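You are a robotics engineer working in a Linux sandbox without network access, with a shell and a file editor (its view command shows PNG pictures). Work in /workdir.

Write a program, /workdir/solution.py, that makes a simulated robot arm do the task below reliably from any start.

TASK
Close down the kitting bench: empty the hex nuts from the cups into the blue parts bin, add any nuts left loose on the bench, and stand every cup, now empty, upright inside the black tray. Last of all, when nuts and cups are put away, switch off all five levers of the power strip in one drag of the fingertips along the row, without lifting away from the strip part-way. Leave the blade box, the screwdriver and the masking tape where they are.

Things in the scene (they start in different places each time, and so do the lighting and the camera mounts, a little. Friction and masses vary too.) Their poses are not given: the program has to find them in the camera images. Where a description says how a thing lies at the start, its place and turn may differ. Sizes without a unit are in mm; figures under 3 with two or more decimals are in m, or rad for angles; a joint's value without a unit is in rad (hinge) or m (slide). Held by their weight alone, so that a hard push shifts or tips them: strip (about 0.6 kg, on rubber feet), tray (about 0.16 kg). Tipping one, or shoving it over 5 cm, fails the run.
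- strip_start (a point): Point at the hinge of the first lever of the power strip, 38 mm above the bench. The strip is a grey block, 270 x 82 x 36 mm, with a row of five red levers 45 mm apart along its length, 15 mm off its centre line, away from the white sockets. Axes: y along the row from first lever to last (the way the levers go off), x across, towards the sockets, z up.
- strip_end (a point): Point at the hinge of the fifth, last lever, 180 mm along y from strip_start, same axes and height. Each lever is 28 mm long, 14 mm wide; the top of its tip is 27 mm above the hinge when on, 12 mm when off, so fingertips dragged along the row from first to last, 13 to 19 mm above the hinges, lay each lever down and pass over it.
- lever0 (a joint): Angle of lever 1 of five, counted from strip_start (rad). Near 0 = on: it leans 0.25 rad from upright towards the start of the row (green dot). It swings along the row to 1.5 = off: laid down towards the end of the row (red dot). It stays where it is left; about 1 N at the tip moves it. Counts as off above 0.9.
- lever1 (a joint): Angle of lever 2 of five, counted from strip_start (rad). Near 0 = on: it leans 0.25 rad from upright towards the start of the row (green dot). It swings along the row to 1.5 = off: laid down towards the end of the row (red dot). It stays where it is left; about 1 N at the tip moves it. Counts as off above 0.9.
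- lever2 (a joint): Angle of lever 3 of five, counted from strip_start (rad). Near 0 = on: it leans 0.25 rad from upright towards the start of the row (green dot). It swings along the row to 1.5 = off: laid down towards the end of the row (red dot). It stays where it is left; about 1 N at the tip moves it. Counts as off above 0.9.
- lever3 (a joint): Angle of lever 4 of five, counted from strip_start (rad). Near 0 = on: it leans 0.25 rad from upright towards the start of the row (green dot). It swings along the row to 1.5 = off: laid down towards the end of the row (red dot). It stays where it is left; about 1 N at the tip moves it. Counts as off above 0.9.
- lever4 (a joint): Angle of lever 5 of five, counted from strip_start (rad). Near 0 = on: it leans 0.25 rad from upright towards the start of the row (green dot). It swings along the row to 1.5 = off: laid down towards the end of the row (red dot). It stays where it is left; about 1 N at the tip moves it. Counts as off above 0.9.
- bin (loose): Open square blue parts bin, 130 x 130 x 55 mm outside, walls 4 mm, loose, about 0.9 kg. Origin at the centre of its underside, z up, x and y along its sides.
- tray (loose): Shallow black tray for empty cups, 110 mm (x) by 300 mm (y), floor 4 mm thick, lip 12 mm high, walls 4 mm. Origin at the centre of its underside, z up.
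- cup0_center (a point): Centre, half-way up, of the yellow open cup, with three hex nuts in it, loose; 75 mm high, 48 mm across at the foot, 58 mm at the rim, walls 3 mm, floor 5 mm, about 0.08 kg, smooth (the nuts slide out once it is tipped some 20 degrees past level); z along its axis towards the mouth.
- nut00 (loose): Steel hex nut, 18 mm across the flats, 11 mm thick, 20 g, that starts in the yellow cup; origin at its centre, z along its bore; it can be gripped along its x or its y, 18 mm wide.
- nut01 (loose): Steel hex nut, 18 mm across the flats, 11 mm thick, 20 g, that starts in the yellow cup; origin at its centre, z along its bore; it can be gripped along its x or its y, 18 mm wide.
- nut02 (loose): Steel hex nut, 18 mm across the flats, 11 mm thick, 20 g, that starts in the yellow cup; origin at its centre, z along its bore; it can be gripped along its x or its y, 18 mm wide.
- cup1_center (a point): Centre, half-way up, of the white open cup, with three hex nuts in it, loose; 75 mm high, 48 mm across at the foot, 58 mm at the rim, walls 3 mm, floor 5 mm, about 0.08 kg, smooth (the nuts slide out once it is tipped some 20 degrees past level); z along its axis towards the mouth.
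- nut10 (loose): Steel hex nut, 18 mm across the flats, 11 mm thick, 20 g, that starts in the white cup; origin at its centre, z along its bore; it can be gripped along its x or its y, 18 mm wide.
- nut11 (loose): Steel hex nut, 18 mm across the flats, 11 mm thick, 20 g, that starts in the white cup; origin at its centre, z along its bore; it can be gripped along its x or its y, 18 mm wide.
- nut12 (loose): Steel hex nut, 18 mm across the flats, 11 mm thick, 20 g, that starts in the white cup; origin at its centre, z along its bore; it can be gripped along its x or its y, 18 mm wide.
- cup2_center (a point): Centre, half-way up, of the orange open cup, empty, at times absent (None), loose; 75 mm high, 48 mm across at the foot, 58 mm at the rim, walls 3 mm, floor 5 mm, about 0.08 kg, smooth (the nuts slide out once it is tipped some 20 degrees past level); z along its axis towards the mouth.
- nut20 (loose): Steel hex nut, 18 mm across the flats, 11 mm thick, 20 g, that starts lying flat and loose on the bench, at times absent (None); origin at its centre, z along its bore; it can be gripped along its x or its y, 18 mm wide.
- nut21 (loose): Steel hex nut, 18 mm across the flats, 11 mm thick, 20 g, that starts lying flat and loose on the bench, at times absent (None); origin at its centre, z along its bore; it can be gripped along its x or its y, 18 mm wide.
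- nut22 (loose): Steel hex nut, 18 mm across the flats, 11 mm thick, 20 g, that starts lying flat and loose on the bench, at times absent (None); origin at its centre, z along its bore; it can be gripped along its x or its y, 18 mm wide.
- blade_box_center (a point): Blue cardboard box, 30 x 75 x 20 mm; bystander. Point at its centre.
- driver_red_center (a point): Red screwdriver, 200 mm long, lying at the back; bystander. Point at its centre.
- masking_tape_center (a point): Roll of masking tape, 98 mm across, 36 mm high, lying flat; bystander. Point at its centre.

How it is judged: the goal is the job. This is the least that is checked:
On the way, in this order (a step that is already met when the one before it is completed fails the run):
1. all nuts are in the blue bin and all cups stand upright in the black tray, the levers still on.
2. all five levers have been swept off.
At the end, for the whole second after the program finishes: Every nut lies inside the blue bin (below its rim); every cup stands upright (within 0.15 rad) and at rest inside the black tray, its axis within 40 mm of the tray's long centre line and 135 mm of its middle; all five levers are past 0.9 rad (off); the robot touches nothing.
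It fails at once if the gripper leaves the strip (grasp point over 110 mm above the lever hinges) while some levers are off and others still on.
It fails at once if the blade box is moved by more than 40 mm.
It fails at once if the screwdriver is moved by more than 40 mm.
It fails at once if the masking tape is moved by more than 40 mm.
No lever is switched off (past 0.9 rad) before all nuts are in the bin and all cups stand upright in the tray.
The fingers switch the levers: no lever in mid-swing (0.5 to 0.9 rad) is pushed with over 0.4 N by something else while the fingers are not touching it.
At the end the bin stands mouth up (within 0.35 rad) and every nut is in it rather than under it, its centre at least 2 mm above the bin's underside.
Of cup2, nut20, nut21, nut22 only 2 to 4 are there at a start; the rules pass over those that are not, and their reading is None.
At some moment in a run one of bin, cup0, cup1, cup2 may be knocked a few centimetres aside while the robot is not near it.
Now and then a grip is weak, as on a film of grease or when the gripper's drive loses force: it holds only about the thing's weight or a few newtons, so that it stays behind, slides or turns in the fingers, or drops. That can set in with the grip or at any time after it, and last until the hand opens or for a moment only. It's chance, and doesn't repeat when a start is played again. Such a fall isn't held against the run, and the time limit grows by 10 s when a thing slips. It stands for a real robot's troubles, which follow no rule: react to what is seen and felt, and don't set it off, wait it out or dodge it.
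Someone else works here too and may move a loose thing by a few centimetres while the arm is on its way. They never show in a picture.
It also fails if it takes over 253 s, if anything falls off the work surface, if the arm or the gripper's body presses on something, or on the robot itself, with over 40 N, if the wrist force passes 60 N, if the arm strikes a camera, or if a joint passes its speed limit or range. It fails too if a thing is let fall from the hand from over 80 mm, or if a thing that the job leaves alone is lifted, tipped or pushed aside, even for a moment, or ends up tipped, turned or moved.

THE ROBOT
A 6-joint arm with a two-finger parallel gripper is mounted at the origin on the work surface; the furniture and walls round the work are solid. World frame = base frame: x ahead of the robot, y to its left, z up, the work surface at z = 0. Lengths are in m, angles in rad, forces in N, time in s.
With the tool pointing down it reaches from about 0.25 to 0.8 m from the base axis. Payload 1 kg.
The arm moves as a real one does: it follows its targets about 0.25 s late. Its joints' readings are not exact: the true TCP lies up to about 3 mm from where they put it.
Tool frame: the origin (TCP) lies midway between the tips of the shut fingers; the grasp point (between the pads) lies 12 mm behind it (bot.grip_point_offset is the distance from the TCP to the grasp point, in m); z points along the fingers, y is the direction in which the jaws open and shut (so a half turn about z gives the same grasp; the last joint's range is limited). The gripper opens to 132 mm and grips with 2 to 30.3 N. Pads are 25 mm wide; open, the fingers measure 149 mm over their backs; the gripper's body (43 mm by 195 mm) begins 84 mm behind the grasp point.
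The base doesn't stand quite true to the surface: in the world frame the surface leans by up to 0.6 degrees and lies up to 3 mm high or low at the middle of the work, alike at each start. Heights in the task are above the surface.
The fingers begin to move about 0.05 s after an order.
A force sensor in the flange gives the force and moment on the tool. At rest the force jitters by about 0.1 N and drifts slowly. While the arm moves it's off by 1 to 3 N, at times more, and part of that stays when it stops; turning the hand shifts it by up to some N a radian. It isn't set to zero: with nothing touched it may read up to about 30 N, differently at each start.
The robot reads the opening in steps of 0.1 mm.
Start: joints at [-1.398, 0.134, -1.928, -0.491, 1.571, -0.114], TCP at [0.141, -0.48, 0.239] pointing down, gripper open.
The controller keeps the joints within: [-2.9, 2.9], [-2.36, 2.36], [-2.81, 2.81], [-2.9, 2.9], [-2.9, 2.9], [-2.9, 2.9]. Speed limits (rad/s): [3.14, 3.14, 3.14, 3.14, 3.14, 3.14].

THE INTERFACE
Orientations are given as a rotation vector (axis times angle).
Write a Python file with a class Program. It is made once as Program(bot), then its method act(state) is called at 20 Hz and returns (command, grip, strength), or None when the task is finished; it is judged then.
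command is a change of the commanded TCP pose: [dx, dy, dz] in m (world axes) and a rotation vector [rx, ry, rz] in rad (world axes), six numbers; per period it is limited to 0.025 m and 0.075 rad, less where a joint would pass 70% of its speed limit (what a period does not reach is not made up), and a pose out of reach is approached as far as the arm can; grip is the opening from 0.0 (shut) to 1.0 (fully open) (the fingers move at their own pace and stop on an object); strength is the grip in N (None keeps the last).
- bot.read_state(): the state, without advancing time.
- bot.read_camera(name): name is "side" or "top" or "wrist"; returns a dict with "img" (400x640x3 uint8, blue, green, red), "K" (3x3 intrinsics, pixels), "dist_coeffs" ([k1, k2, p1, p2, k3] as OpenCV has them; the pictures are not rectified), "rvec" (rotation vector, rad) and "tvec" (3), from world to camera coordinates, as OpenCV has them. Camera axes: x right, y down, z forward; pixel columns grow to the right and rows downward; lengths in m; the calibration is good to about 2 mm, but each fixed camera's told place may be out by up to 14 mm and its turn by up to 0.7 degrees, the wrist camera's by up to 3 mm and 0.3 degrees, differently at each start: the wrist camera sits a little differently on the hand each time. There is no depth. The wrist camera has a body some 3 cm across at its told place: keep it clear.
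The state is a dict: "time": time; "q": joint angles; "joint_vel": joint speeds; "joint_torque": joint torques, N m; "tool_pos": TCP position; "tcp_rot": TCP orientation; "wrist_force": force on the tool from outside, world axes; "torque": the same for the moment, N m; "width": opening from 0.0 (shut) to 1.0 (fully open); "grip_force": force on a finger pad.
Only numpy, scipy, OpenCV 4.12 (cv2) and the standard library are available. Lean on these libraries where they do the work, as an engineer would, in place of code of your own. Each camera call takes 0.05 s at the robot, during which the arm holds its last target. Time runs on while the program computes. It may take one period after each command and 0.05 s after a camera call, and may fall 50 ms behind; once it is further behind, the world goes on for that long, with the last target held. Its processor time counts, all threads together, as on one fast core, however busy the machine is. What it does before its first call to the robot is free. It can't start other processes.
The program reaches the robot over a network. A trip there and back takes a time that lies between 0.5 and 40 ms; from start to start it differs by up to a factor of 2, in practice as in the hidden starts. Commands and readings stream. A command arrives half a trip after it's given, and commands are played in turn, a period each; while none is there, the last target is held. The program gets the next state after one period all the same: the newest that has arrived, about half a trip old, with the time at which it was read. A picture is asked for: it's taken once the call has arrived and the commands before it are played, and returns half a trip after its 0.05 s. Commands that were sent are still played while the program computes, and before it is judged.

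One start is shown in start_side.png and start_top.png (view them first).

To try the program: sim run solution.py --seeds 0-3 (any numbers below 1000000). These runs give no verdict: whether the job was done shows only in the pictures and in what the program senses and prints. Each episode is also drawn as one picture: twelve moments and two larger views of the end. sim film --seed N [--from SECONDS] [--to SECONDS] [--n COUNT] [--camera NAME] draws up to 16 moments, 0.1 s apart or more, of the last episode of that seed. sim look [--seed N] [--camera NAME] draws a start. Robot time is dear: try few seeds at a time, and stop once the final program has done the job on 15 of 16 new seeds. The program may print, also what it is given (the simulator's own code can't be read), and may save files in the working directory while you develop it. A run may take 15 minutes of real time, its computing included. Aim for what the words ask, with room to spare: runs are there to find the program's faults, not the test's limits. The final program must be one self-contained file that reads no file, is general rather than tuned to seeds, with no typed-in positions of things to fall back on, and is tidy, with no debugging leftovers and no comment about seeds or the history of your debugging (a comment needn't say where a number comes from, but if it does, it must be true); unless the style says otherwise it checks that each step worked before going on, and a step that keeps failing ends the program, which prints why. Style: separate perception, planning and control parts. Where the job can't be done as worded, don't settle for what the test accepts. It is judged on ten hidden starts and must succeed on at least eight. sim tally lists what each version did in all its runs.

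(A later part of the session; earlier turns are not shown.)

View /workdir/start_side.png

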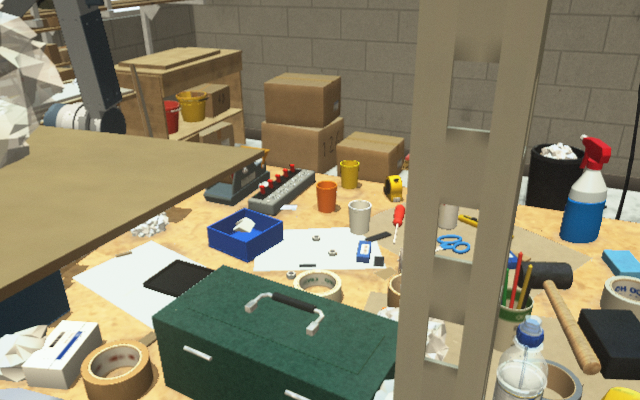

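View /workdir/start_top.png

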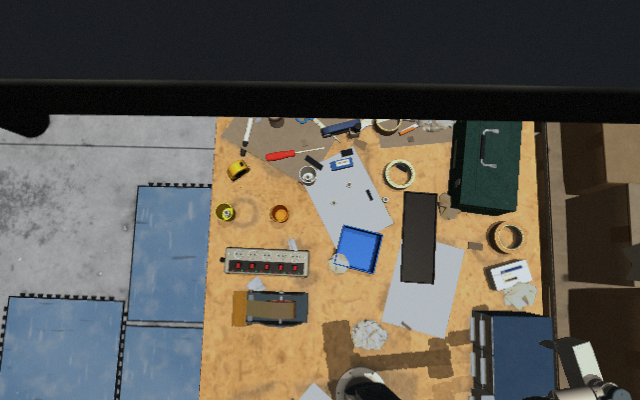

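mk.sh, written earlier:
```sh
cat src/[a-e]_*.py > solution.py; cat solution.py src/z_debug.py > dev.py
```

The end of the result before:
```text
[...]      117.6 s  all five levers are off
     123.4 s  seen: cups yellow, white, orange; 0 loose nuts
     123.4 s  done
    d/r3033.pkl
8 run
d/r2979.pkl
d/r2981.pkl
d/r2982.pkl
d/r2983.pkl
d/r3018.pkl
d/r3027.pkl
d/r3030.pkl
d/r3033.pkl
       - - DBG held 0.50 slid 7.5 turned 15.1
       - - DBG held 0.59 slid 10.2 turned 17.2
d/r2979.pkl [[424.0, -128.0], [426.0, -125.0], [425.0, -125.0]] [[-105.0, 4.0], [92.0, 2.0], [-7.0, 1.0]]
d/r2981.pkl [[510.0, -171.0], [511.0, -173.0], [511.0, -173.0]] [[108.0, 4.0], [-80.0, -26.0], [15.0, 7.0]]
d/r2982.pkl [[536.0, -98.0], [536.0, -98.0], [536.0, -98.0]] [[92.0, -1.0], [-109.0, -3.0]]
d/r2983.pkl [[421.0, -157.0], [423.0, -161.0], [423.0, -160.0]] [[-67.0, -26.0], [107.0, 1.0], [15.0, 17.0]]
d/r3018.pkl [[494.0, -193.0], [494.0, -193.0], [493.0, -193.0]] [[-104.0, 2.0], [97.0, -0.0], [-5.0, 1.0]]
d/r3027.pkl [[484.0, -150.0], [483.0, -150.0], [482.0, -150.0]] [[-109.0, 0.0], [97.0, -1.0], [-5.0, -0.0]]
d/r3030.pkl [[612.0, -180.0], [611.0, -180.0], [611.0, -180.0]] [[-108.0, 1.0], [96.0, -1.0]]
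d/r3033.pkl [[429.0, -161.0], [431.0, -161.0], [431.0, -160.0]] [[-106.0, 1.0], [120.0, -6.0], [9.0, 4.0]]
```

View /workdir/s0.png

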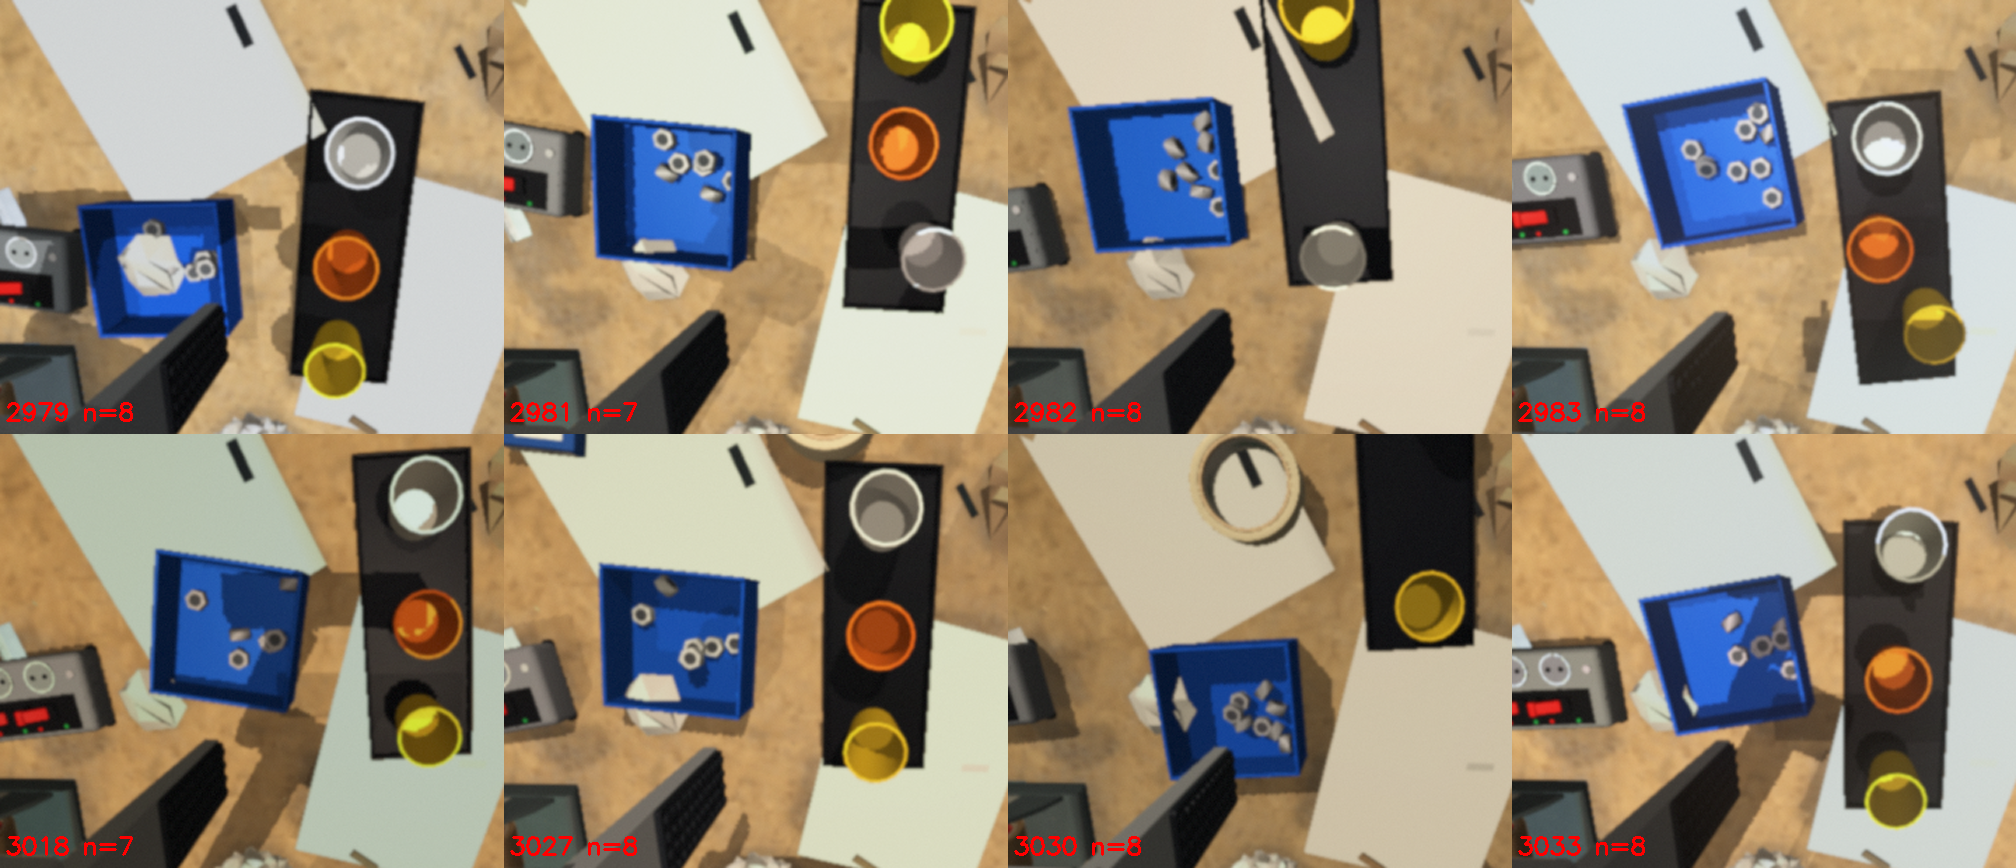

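```bash
cd /workdir && sh mk.sh && wc solution.py && sed -n 1,620p solution.py
```

```bash
cd /workdir && sim tally
```

```text
 1707  9514 82663 solution.py
"""Close down the kitting bench.

Parts, in order: the models of robot and things, perception (wrist pictures to
poses), planning (poses to checked paths), control (paths to commands), and the
job that ties them together.  Lengths are in m, angles in rad, forces in N.
"""
from collections import Counter
from dataclasses import dataclass, field, replace
from functools import cached_property

import cv2
import numpy as np
from scipy import ndimage
from scipy.spatial.transform import Rotation, Slerp

cv2.setNumThreads(1)

# =============================================================================
# Models
# =============================================================================
PERIOD = 0.05
UP = np.array([0.0, 0.0, 1.0])
FULL_OPENING = 0.132
GRASP_DEPTH = 0.012                     # grasp point behind the TCP
CAMERA_IN_TOOL = np.array([0.066, -0.014, -0.156])
JOINT_LIMITS = np.array([2.9, 2.36, 2.81, 2.9, 2.9, 2.9])
SHOULDER_HEIGHT, UPPER_ARM, FOREARM = 0.25078, 0.36287, 0.33133
SIDE_OFFSET, WRIST_LINK, TOOL_LENGTH = 0.05676, 0.15616, 0.2156

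WORK_X, WORK_Y = (0.30, 0.79), (-0.27, 0.52)    # the part of the bench that is worked on
# The fixed clutter round it, which the robot keeps out of: x range, y range, height
KEEP_OUT = (((0.10, 0.31), (0.16, 0.60), 0.145), ((0.10, 0.25), (-0.35, 0.16), 0.09),
            ((0.00, 0.54), (-0.70, -0.34), 0.19), ((0.54, 1.10), (-0.70, -0.28), 0.21),
            ((0.82, 1.10), (-0.28, 0.60), 0.13), ((0.69, 0.82), (0.39, 0.49), 0.07))

CUP_HEIGHT, CUP_FOOT_RADIUS, CUP_RIM_RADIUS, CUP_WALL = 0.075, 0.024, 0.029, 0.003
CUP_RADIUS = (CUP_FOOT_RADIUS + CUP_RIM_RADIUS) / 2
CUP_TAPER = (CUP_RIM_RADIUS - CUP_FOOT_RADIUS) / CUP_HEIGHT
NUT_FLATS, NUT_THICKNESS = 0.018, 0.011
BIN_SIZE, TRAY_SIZE = (0.130, 0.130, 0.055), (0.300, 0.110, 0.012)
STRIP_SIZE, BLADE_BOX_SIZE = (0.082, 0.270, 0.036), (0.030, 0.075, 0.020)
WALL = 0.004                            # walls and floors of bin and tray
HINGES = np.array([[-0.015, 0.045 * k, 0.038] for k in range(-2, 3)])   # strip frame
LEVER_LENGTH, LEVER_ON, LEVER_OFF = 0.028, -0.25, 1.25                  # angles from upright
TAPE_RADIUS, TAPE_HEIGHT = 0.049, 0.036


class Failure(Exception):
    """A step did not work."""


def unit(v):
    return v / np.maximum(np.linalg.norm(v, axis=-1, keepdims=True), 1e-9)


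def heading(yaw):
    """Level unit vectors at the given yaws."""
    return np.stack([np.cos(yaw), np.sin(yaw), np.zeros_like(yaw)], -1)


def turn(axis, angle):
    """Rotation matrices about the coordinate axis 0, 1 or 2."""
    angle = np.asarray(angle, float)
    vectors = angle.reshape(-1, 1) * np.eye(3)[axis]
    return Rotation.from_rotvec(vectors).as_matrix().reshape(angle.shape + (3, 3))


def pose(position, rotation=np.eye(3)):
    """4 x 4 transforms; the arguments broadcast."""
    position = np.asarray(position, float)
    out = np.zeros(np.broadcast_shapes(position.shape[:-1], rotation.shape[:-2]) + (4, 4))
    out[..., :3, :3], out[..., :3, 3], out[..., 3, 3] = rotation, position, 1.0
    return out


def apply(transform, points):
    """Points (M, 3) carried by transforms (..., 4, 4): shape (..., M, 3)."""
    return points @ np.swapaxes(transform[..., :3, :3], -1, -2) + transform[..., None, :3, 3]


def pointing_down(yaw, pitch=0.0):
    """Tool orientation with the camera's side towards yaw; pitch < 0 swings the fingers that way."""
    return turn(2, yaw) @ turn(1, pitch) @ turn(0, np.pi)


def grid(*axes):
    """Every combination of the axes' values, one per row."""
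    return np.stack(np.meshgrid(*axes, indexing="ij"), -1).reshape(-1, len(axes))


@dataclass
class Box:
    """A box, or an upright cylinder, standing on the bench."""
    xy: np.ndarray
    yaw: float
    size: tuple
    round: bool = False

    @property
    def frame(self):
        return pose([*self.xy, 0.0], turn(2, self.yaw))

    def local(self, point):
        return turn(2, -self.yaw) @ (np.asarray(point) - [*self.xy, 0.0])

    def covers(self, point, margin=0.0):
        offset = np.abs(self.local(point)[:2])
        return bool(np.all((np.linalg.norm(offset) if self.round else offset) < np.array(self.size[:2]) / 2 + margin))


@dataclass
class Cup:
    colour: str
    centre: np.ndarray
    axis: np.ndarray
    score: float = 0.0

    @property
    def upright(self):
        return self.axis[2] > np.cos(0.12)

    @property
    def frame(self):
        side = unit(np.cross(self.axis, [0.6, 0.8, 0.0]) + [1e-6, 0.0, 0.0])
        return pose(self.centre, np.stack([side, np.cross(self.axis, side), self.axis], 1))


@dataclass
class Nut:
    centre: np.ndarray
    score: float
    yaw: float = 0.0        # a direction in which it can be gripped


@dataclass
class Scene:
    """What is known of the bench."""
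    bin: Box = None
    tray: Box = None
    strip: Box = None
    bystanders: list = field(default_factory=list)
    cups: dict = field(default_factory=dict)
    nuts: list = field(default_factory=list)

    def floor(self, point):
        """Height of what a thing at a point rests on."""
        return WALL if self.tray.covers(point) or self.bin.covers(point) else 0.0


# =============================================================================
# Perception: models of the things are fitted to wrist pictures
# =============================================================================
def ramp(value, low, high):
    return np.clip((value - low) / (high - low), 0.0, 1.0)


def hue(r, g, b):
    """0 for red to 1 for yellow; haze on the lens does not change it."""
    return (g - b) / np.maximum(r - b, 0.02)


def paper_white(shot):
    """Colour of the brightest neutral surface, which tells the colour of the light."""
    pixels = shot["img"][::4, ::4].reshape(-1, 3).astype(np.float32)
    level = pixels.min(1)
    return np.median(pixels[level >= np.quantile(level, 0.96)], axis=0)


def finger_block(side, opening, half_width, thickness, depths):
    return grid([-half_width, half_width], side * (opening / 2 + np.array([-0.002, thickness])), depths)


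class View:
    """One undistorted, white-balanced wrist picture; what the hand hides is NaN."""

    COLOURS = {
        "blue": lambda r, g, b: ramp((b - r) / (b + r + 0.03), 0.18, 0.32),
        "red": lambda r, g, b: ramp(hue(r, g, b), 0.2, 0.12) * ramp((r - g) / (r + 0.1), 0.3, 0.42),
        "yellow": lambda r, g, b: ramp(hue(r, g, b), 0.53, 0.61) * ramp(b / r, 0.5, 0.4),
        "orange": lambda r, g, b: ramp(np.abs(hue(r, g, b) - 0.34), 0.21, 0.15) * ramp(b / r, 0.42, 0.32),
        "white": lambda r, g, b: ramp(np.abs(b / r - 1.0), 0.38, 0.26) * ramp(g, 0.16, 0.24),
        "grey": lambda r, g, b: ramp(np.abs(b - r) / (b + r + 0.1), 0.2, 0.12) * ramp(g, 0.9, 0.75),
        "black": lambda r, g, b: (ramp(g, 0.42, 0.32) * ramp(np.abs(b - r), 0.14, 0.08)
                                  * ramp(g - r, 0.07, 0.04)),
    }

    def __init__(self, shot, tool, opening, white):
        self.tool, self.opening = tool, opening
        camera = np.array(shot["K"], float)
        rotation = cv2.Rodrigues(np.array(shot["rvec"], float))[0]
        self.eye = -rotation.T @ np.array(shot["tvec"], float)
        self.projection = (camera @ rotation).astype(np.float32)
        flat = cv2.undistort(shot["img"], camera, np.array(shot["dist_coeffs"], float))
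        self.image = np.maximum(flat - np.float32(5.0), 2.0) / (white - 5)
        self.hidden = np.zeros(flat.shape[:2], bool)
        self._layers = {}
        self._cover(apply(tool, grid([0.0, 0.0215], [-0.1, 0.1], [-0.098, -0.12])))
        for side in (-1, 1):
            self._cover(apply(tool, finger_block(side, opening, 0.016, 0.037, [-0.086, -0.1])))

    def hide_fingers(self):
        for side in (-1, 1):
            self._cover(apply(self.tool, np.vstack([finger_block(side, self.opening, 0.0135, 0.006, [0.001]),
                                                    finger_block(side, self.opening, 0.014, 0.012, [-0.09])])))
        return self

    def hide_cup(self, cup):
        ring = (CUP_RIM_RADIUS + 0.002) * heading(np.arange(16) * np.pi / 8)
        self._cover(apply(cup.frame, np.vstack([ring + UP * CUP_HEIGHT / 2, ring - UP * CUP_HEIGHT / 2])))
        return self

    def _cover(self, outline):
        corners = np.stack(self.project(outline), -1).astype(np.int32)
        mask = cv2.fillConvexPoly(np.zeros(self.hidden.shape, np.uint8), cv2.convexHull(corners), 1)
        self.hidden |= cv2.dilate(mask, np.ones((7, 7), np.uint8)) > 0
        self._layers.clear()

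    def overlooks(self, point):
        """Whether a point is seen steeply enough for its place on the bench to be judged."""
        sight = self.eye - point
        return np.linalg.norm(sight[:2]) < 1.6 * sight[2]

    def project(self, points):
        """Pixel columns and rows of world points."""
        rays = (points.reshape(-1, 3) - self.eye).astype(np.float32) @ self.projection.T
        depth = np.maximum(rays[:, 2], np.float32(0.01))
        return (rays[:, 0] / depth).reshape(points.shape[:-1]), (rays[:, 1] / depth).reshape(points.shape[:-1])

    def layer(self, name):
        """The picture, its brightness, a colour's likelihood, or the edges at a blur (in pixels)."""
        if name not in self._layers:
            if name == "image":
                values = self.image.copy()
            elif name == "brightness":
                values = self.image.mean(2)
            elif name in self.COLOURS:
                values = self.COLOURS[name](*cv2.split(self.image)[::-1])
            else:
                values = cv2.GaussianBlur(self._structure, (0, 0), name) * np.float32(max(name, 1.0))
            values[self.hidden] = np.nan
            self._layers[name] = values
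        return self._layers[name]

    @cached_property
    def _structure(self):
        """Colour structure tensor; strong edges are levelled so that faint ones count as well."""
        root = np.sqrt(self.image)
        dx, dy = (cv2.Scharr(root, -1, k, 1 - k, scale=1 / 32) for k in (1, 0))
        channels = np.ones((1, 3), np.float32)
        xx, xy, yy = (cv2.transform(a * b, channels) for a, b in ((dx, dx), (dx, dy), (dy, dy)))
        strength = np.sqrt(xx + yy)
        scale = 1.0 / ((strength + 0.04) * (strength + 0.01))
        return cv2.merge([xx * scale, xy * scale, yy * scale])

    def read(self, name, columns, rows):
        return cv2.remap(self.layer(name), columns, rows, cv2.INTER_LINEAR,
                         borderMode=cv2.BORDER_CONSTANT, borderValue=(np.nan,) * 4)

    def sample(self, name, points):
        """A layer's values at world points (N, M, 3)."""
        return self.read(name, *self.project(points))

    def edges(self, points, steps, blur):
        """How well short world segments lie along edges, and their lengths in pixels."""
        u, v = self.project(points)
        u_next, v_next = self.project(points + steps)
        du, dv = u_next - u, v_next - v
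        length = np.hypot(du, dv) + 1e-6
        du, dv = du / length, dv / length
        tensor = self.read(blur, u, v)
        across = (tensor[..., 0] - tensor[..., 2]) * (dv * dv - du * du) - 4 * tensor[..., 1] * du * dv
        return np.clip(across, -0.2, 1.0), length


def pooled(evidence, weights=None, doubt=0.15):
    """Mean over the views' samples (a list of (N, M)); unseen ones count a little against."""
    evidence = np.concatenate(evidence, 1)
    weights = np.ones_like(evidence) if weights is None else np.concatenate(weights, 1)
    seen = np.isfinite(evidence)
    total = (np.where(seen, evidence, 0.0) * weights).sum(1)
    return total / np.maximum((weights * np.where(seen, 1.0, doubt)).sum(1), 1e-6)


def evaluate(score, guesses):
    return np.concatenate([score(guesses[k:k + 1000]) for k in range(0, len(guesses), 1000)])


def climb(score, start, spread, rounds=6, count=100):
    """Shrinking random search; returns the best parameters and their score."""
    random = np.random.default_rng(0)
    best, spread = np.array(start, float), np.array(spread, float)
    for _ in range(rounds):
        guesses = best + spread * random.standard_normal((count, len(best)))
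        guesses[0] = best
        values = score(guesses)
        best, spread = guesses[values.argmax()], spread * 0.65
    return best, float(values.max())


def peaks(guesses, values, count, apart, dimensions=2):
    """The best few guesses whose leading parameters lie apart."""
    found, values = [], values.copy()
    while len(found) < count and np.isfinite(values).any():
        found.append(guesses[values.argmax()])
        values[np.linalg.norm((guesses - found[-1])[:, :dimensions], axis=1) < apart] = -np.inf
    return found


def search_area(step, near=None, reach=0.06):
    """Places to try: the work area with a margin, or the surroundings of a point."""
    if near is None:
        return grid(np.arange(WORK_X[0] - 0.04, WORK_X[1], step), np.arange(WORK_Y[0] - 0.05, WORK_Y[1], step))
    return near[:2] + grid(*[np.arange(-reach, reach + step / 2, step)] * 2)


def with_colour(views, places, height, colour, spread=0.0, least=0.45):
    """The places that show a colour at a height."""
    offsets = np.vstack([np.zeros(3), spread * heading(np.arange(4) * np.pi / 2)])
    points = np.c_[places, np.full(len(places), height)][:, None] + offsets
    return places[pooled([view.sample(colour, points) for view in views], doubt=0.01) > least]


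# ---- boxes: bin, tray, strip, blade box -------------------------------------
def box_score(views, guesses, size, colour, band):
    """Colour just inside a box's silhouette minus just outside, for guesses (x, y, yaw)."""
    normals = np.repeat(heading(np.arange(4) * np.pi / 2), 8, axis=0)
    along = np.cross(UP, normals) * np.tile(np.linspace(-0.88, 0.88, 8), 4)[:, None]
    rotation = np.swapaxes(turn(2, guesses[:, 2]), 1, 2)
    outline = ((normals + along) * np.array(size) / 2) @ rotation
    outline[..., :2] += guesses[:, None, :2]
    outward = normals @ rotation
    evidence = []
    for view in views:
        faces_away = ((view.eye - outline) * outward).sum(-1) < 0
        edge = outline + UP * size[2] * faces_away[..., None]
        evidence.append(view.sample(colour, edge - band * outward) - view.sample(colour, edge + band * outward))
    return pooled(evidence)


def fit_box(views, size, colour, guesses):
    """The best of the guesses, refined, and a score that allows for the views' disagreeing by a few mm."""
    def score(band):
        return lambda g: box_score(views, g, size, colour, band)

    start = guesses[evaluate(score(min(0.012, min(size[:2]) / 5)), guesses).argmax()]
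    best, value = climb(score(0.006), start, [0.006, 0.006, 0.08], rounds=3)
    best, _ = climb(score(0.0025), best, [0.002, 0.002, 0.03], rounds=4)
    return Box(best[:2], best[2], size), value


def with_yaws(places, yaws):
    return np.c_[np.repeat(places, len(yaws), 0), np.tile(yaws, len(places))]


def find_bin(views, near=None):
    places = with_colour(views, search_area(0.012, near, 0.07), 0.03, "blue", 0.045, 0.3)
    if len(places):
        box, score = fit_box(views, BIN_SIZE, "blue", with_yaws(places, np.arange(0, np.pi / 2, np.pi / 16)))
        if score > 0.35:
            return box
    return None


def find_tray(views, known=None):
    if known is None:
        places = with_colour(views, search_area(0.012), 0.004, "black", 0.03)
        yaws = np.arange(-np.pi / 2, np.pi / 2, np.pi / 24)
    else:
        places, yaws = search_area(0.01, known.xy, 0.04), known.yaw + np.linspace(-0.2, 0.2, 5)
    if len(places):
        box, score = fit_box(views, TRAY_SIZE, "black", with_yaws(places, yaws))
        if score > 0.35:
            return box
    return None


def lever_tips(angle, share=0.85):
    return HINGES + share * LEVER_LENGTH * np.array([0.0, np.sin(angle), np.cos(angle)])


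def strip_points(guesses, points):
    return apply(pose(np.c_[guesses[:, :2], np.zeros(len(guesses))], turn(2, guesses[:, 2])), points)


def find_strip(views, known=None):
    """The grey block that carries five red levers, still on, off its centre line."""
    tips = lever_tips(LEVER_ON)
    gaps = np.vstack([tips + [0.016, 0.0, 0.0], tips - [0.016, 0.0, 0.0]])

    def row_score(guesses):
        red, beside = (pooled([v.sample("red", strip_points(guesses, p)) for v in views]) for p in (tips, gaps))
        return red - 2 * beside

    def score(guesses, band):
        return (row_score(guesses) + box_score(views, guesses, STRIP_SIZE, "grey", band)) / 2

    places = with_colour(views, search_area(0.005, None if known is None else known.xy), tips[2, 2], "red")
    guesses = with_yaws(places, np.arange(-np.pi, np.pi, np.pi / 45))
    if not len(guesses):
        return None
    guesses[:, :2] -= turn(2, guesses[:, 2])[:, :2] @ tips[2]
    guesses = guesses[np.argsort(-evaluate(row_score, guesses))[:300]]
    best, _ = climb(lambda g: score(g, 0.006), guesses[score(guesses, 0.008).argmax()], [0.004, 0.004, 0.04], 3)
    best, value = climb(lambda g: score(g, 0.003), best, [0.002, 0.002, 0.02], 4)
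    return Box(best[:2], best[2], STRIP_SIZE) if value > 0.4 else None


def levers_off(view, strip):
    """For each lever, whether it is seen lying towards the end of the row."""
    def redness(angle):
        points = np.stack([lever_tips(angle, share) for share in (0.65, 0.8, 0.95)], 1)
        return np.nan_to_num(view.sample("red", apply(strip.frame, points))).mean(1)
    return redness(LEVER_OFF - 0.15) > np.maximum(redness(LEVER_ON), 0.3)


# ---- bystanders -------------------------------------------------------------
def shaft_evidence(views, handle, way):
    """Edges that run on from the screwdriver's handle in a direction."""
    along = np.r_[way, 0.0]
    points = np.r_[handle, 0.012] + grid(np.linspace(-0.008, 0.008, 9), np.linspace(0.06, 0.13, 8)) @ [
        np.cross(UP, along), along]
    points = points.reshape(9, 8, 3)
    return pooled([view.edges(points, 0.004 * along, 0.8)[0] for view in views]).max()


def find_bystanders(views, parts_bin):
    """Boxes round the blade box, the screwdriver and the masking tape, as far as they are in sight."""
    found = []
    places = grid(np.arange(WORK_X[0], WORK_X[1] + 0.04, 0.006), np.arange(*WORK_Y, 0.006))

    blue = with_colour(views, places, 0.02, "blue")
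    blue = blue[np.linalg.norm(blue - parts_bin.xy, axis=1) > 0.11]
    if len(blue):
        around = np.unique(np.round(np.vstack([blue + d for d in grid(*[[-0.008, 0.008]] * 2)]) / 0.008), axis=0)
        box, score = fit_box(views, BLADE_BOX_SIZE, "blue", with_yaws(around * 0.008, np.arange(12) * np.pi / 12))
        if score > 0.25:
            found.append(box)

    red = np.zeros(len(places), bool)
    red[pooled([v.sample("red", np.c_[places, np.full(len(places), 0.014)][:, None]) for v in views]) > 0.5] = True
    labels, count = ndimage.label(red.reshape(len(np.unique(places[:, 0])), -1))
    if count:
        handle = places[labels.ravel() == np.bincount(labels.ravel())[1:].argmax() + 1]
        if len(handle) > 25:
            middle = handle.mean(0)
            axis = np.linalg.svd(handle - middle, full_matrices=False)[2][0]
            axis = max((axis, -axis), key=lambda way: shaft_evidence(views, middle, way))
            yaw = np.arctan2(axis[1], axis[0])
            found += [Box(middle, yaw, (0.11, 0.03, 0.03)), Box(middle + 0.1 * axis, yaw, (0.11, 0.014, 0.018))]

    ring = heading(np.arange(32) * np.pi / 16)

    def tape_score(guesses, blur):
        points = np.c_[guesses, np.full(len(guesses), TAPE_HEIGHT)][:, None] + TAPE_RADIUS * ring
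        return pooled([v.edges(points, 0.004 * np.cross(UP, ring), blur)[0] for v in views])

    start = places[evaluate(lambda g: tape_score(g, 2.0), places).argmax()]
    best, score = climb(lambda g: tape_score(g, 1.0), start, [0.003, 0.003], 3)
    if score > 0.25:
        found.append(Box(best, 0.0, (2 * TAPE_RADIUS, 2 * TAPE_RADIUS, TAPE_HEIGHT), round=True))
    return found


# ---- cups -------------------------------------------------------------------
def cup_match(views, centres, axes, colour, blur):
    """How well cups at the given poses match the pictures by contours and colour, and the contours' length."""
    centres, axes = centres[:, None].astype(np.float32), axes[:, None].astype(np.float32)
    angles = ((np.arange(20, dtype=np.float32) + 0.5) * np.pi / 10 - np.pi)[:, None]
    half, step = CUP_HEIGHT / 2, np.pi / 10
    heights = np.linspace(-0.8, 0.8, 5, dtype=np.float32)[:, None] * half
    edges, weights, colours = [], [], []
    for view in views:
        sight = view.eye.astype(np.float32) - centres
        above = (sight * axes).sum(-1, keepdims=True)
        towards = sight - above * axes
        distance = np.linalg.norm(towards, axis=-1, keepdims=True) + 1e-6
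        towards = towards / distance
        across = np.cross(axes, towards)
        horizon = np.arccos(np.clip((CUP_RADIUS + CUP_TAPER * above) / distance, -1, 1))
        radial = np.cos(angles) * towards + np.sin(angles) * across
        tangent = np.cos(angles) * across - np.sin(angles) * towards
        near_side = np.abs(angles) < horizon
        contours = [(centres + height * axes + radius * radial, radius * step * tangent, visible)
                    for height, radius, visible in (
                        (half, CUP_RIM_RADIUS, near_side | (above > half)),
                        (half, CUP_RIM_RADIUS - CUP_WALL, (above > half) & (angles < 4)),
                        (-half, CUP_FOOT_RADIUS, near_side | (above < -half)))]
        for side in (-1, 1):
            outward = np.cos(horizon) * towards + side * np.sin(horizon) * across
            line = axes + CUP_TAPER * outward
            contours.append((centres + CUP_RADIUS * outward + heights * line,
                             (0.4 * half + 0 * heights) * line, (horizon > 0.2) & (heights < 1)))
        points, steps, visible = (np.concatenate(part, 1) for part in zip(*contours))
        evidence, length = view.edges(points, steps, blur)
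        edges.append(evidence)
        weights.append(length * visible[..., 0])
        inner = radial[:, ::2]
        colours.append(view.sample(colour, np.concatenate(
            [centres + half * axes + 0.023 * inner, centres - 0.6 * half * axes + 0.02 * inner], 1)))
    seen = sum((weight * np.isfinite(edge)).sum(1) for edge, weight in zip(edges, weights))
    return pooled(edges, weights) * ramp(pooled(colours, doubt=0.02), 0.15, 0.75), seen


def cup_score(views, centres, axes, colour, blur):
    return cup_match(views, centres, axes, colour, blur)[0]


CUP_SEEN, CUP_CLEAR = 0.25, 0.38        # scores of a cup that is there, and of one that is plainly seen


def find_upright_cup(views, colour, near=None, floor=0.0):
    def score(guesses, blur):
        centres = np.c_[guesses, np.full(len(guesses), floor + CUP_HEIGHT / 2)]
        return cup_score(views, centres, np.tile(UP, (len(guesses), 1)), colour, blur)

    places = with_colour(views, search_area(0.005, near, 0.075), CUP_HEIGHT, colour, 0.018)
    if not len(places):
        return None
    fits = [climb(lambda g: score(g, 0.8), start, [0.002, 0.002], 4, 40)
            for start in peaks(places, evaluate(lambda g: score(g, 2.0), places), 3, 0.012)]
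    best, value = max(fits, key=lambda fit: fit[1])
    return Cup(colour, np.r_[best, floor + CUP_HEIGHT / 2], UP, value)


def refit_cup(views, cup, shift=0.004, tilt=0.1):
    """Fit position and axis freely, starting from an estimate."""
    def axes(guesses):
        return unit(cup.axis + guesses[:, 3:] @ cup.frame[:3, :2].T)

    best = np.r_[cup.centre, 0.0, 0.0]
    for blur, scale in ((2.0, 1.0), (0.8, 0.4)):
        best, value = climb(lambda g: cup_score(views, g[:, :3], axes(g), cup.colour, blur),
                            best, scale * np.array([shift] * 3 + [tilt] * 2), 5, 120)
    return Cup(cup.colour, best[:3], axes(best[None])[0], value)


def refit_fallen_cup(views, cup):
    """Refit a cup both ways round, as its two ends look much alike."""
    reverse = replace(cup, axis=unit(2 * CUP_TAPER * UP - cup.axis))
    return max((refit_cup(views, start, 0.003, 0.08) for start in (cup, reverse)), key=lambda fit: fit.score)


def find_fallen_cup(views, colour, near=None, reach=0.06):
    """The best fit of a cup that lies on its side, leans on something or stands on its rim."""
    def tried(centres, axes):
        guesses = np.c_[np.repeat(centres, len(axes), 0), np.tile(axes, (len(centres), 1))]
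        return guesses, evaluate(lambda g: cup_score(views, g[:, :3], g[:, 3:], colour, 3.0), guesses)

    def directions(rise):
        count = max(round(16 * np.cos(rise)), 1)
        return np.cos(rise) * heading(np.arange(count) * 2 * np.pi / count) + np.sin(rise) * UP

    places = with_colour(views, search_area(0.009, near, reach), 0.032, colour, 0.012)
    if not len(places):
        return None
    lying = tried(np.c_[places, np.full(len(places), 0.031)], np.vstack([directions(CUP_TAPER), -UP]))
    offsets = grid([-0.008, 0.0, 0.008], [-0.008, 0.0, 0.008], [-0.002, 0.012, 0.028])
    guesses, values = tried(np.vstack([guess[:3] + offsets for guess in peaks(*lying, 4, 0.016)]),
                            np.vstack([directions(rise) for rise in np.linspace(-1.5, 1.5, 9)]))
    starts = peaks(guesses[:, [3, 4, 5, 0, 1, 2]], values, 7, 0.45, dimensions=3)
    fits = [refit_cup(views, Cup(colour, g[3:], g[:3]), 0.005, 0.2) for g in starts]
    return refit_fallen_cup(views, max(fits, key=lambda fit: fit.score))


def find_cup(views, colour, last=None):
    """A cup in any pose; the costlier searches are made only if the cheaper ones do not find it plainly."""
    def standing(near, views=views):
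        cup = find_upright_cup(views, colour, near, WALL / 2)
        if cup is None:
            return None
        free = refit_cup(views, cup, 0.003, 0.1)
        return free if free.score > cup.score + 0.06 and not free.upright else replace(cup, score=free.score)

    if last is None:        # it starts upright, but may be knocked between two pictures
        searches = (lambda: standing(None), lambda: standing(None, views[-2:]), lambda: standing(None, views[-1:]))
    else:
        searches = (lambda: standing(last.centre), lambda: find_fallen_cup(views, colour, last.centre, 0.12),
                    lambda: standing(None), lambda: find_fallen_cup(views, colour))
    best = None
    for search in searches:
        cup = search()
        if cup and (best is None or cup.score > best.score + 0.02):
            best = cup
        if best and best.score > CUP_CLEAR:
            break
    return best if best and best.score > (CUP_SEEN if last else CUP_SEEN + 0.05) else None


def find_held_cup(view, expected):
    """The cup between the fingers, which can only have slid along the pads or turned about them."""
    rotation = view.tool[:3, :3]

    def placed(guesses):
        return (expected.centre + guesses[:, :3] @ rotation.T,
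                Rotation.from_rotvec(guesses[:, 3:] * rotation[:, 1]).apply(expected.axis))

    def match(guesses, blur):
        return cup_match([view], *placed(guesses), expected.colour, blur)

    def fit(best):
        for blur, scale in ((3.0, 1.0), (1.0, 0.4)):
            best, _ = climb(lambda g: match(g, blur)[0], best, scale * np.array([0.003, 0.002, 0.003, 0.08]), 5, 80)
        return best

    slides = np.linspace(-0.03, 0.03, 11)
    guesses = grid(slides, [0.0], slides, np.linspace(-np.pi, np.pi, 36, endpoint=False))
    values = evaluate(lambda g: np.multiply(*match(g, 4.0)), guesses)
    others = peaks(guesses[:, ::-1], values, 2, 0.4, dimensions=1)
    fits = np.array([fit(np.zeros(4))] + [fit(other[::-1]) for other in others])
    scores, lengths = match(fits, 1.0)
    best = np.argmax(scores * lengths * np.where(np.arange(len(fits)) == 0, 1.15, 1.0))
    centres, axes = placed(fits)
    return Cup(expected.colour, centres[best], axes[best], scores[best])


# ---- nuts -------------------------------------------------------------------
NUT_CLEAR = 0.62        # score of a nut that is plainly seen


def nut_score(view, places, floor=0.0):
```

```text
versions 1-5: 24 runs
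version 6, dev.py: 1 runs, on seeds 5; peak wrist force 14 N, highest fall 54 mm, largest shift of a thing to be left alone 0 mm
version 7, dev.py: 8 runs, on seeds 10-17; peak wrist force 42 N, highest fall 84 mm, largest shift of a thing to be left alone 0 mm
version 8, dev.py: 4 runs, on seeds 10-11,14-15; peak wrist force 19 N, highest fall 46 mm, largest shift of a thing to be left alone 0 mm
version 9, dev.py: 2 runs, on seeds 11,15; peak wrist force 13 N, highest fall 49 mm, largest shift of a thing to be left alone 0 mm
version 10, inj_a.py: 1 runs, on seeds 12; peak wrist force 11 N, highest fall 49 mm, largest shift of a thing to be left alone 0 mm
version 11, inj_b.py: 1 runs, on seeds 13; peak wrist force 12 N, highest fall 40 mm, largest shift of a thing to be left alone 0 mm
version 12, inj_b.py: 2 runs, on seeds 18-19; peak wrist force 27 N, highest fall 61 mm, largest shift of a thing to be left alone 0 mm
version 13, inj_a.py: 2 runs, on seeds 16-17; peak wrist force 12 N, highest fall 46 mm, largest shift of a thing to be left alone 0 mm
version 14, inj_b.py: 4 runs, on seeds 18-21; peak wrist force 26 N, highest fall 49 mm, largest shift of a thing to be left alone 0 mm
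version 15, inj_b.py: 2 runs, on seeds 18-19; peak wrist force 22 N, highest fall 50 mm, largest shift of a thing to be left alone 0 mm
version 16, dev.py: 8 runs, on seeds 30-37; peak wrist force 16 N, highest fall 42 mm, largest shift of a thing to be left alone 0 mm
version 17, dev.py: 8 runs, on seeds 33,40-46; peak wrist force 12 N, highest fall 52 mm, largest shift of a thing to be left alone 0 mm
The program as it stands hasn't run.
```

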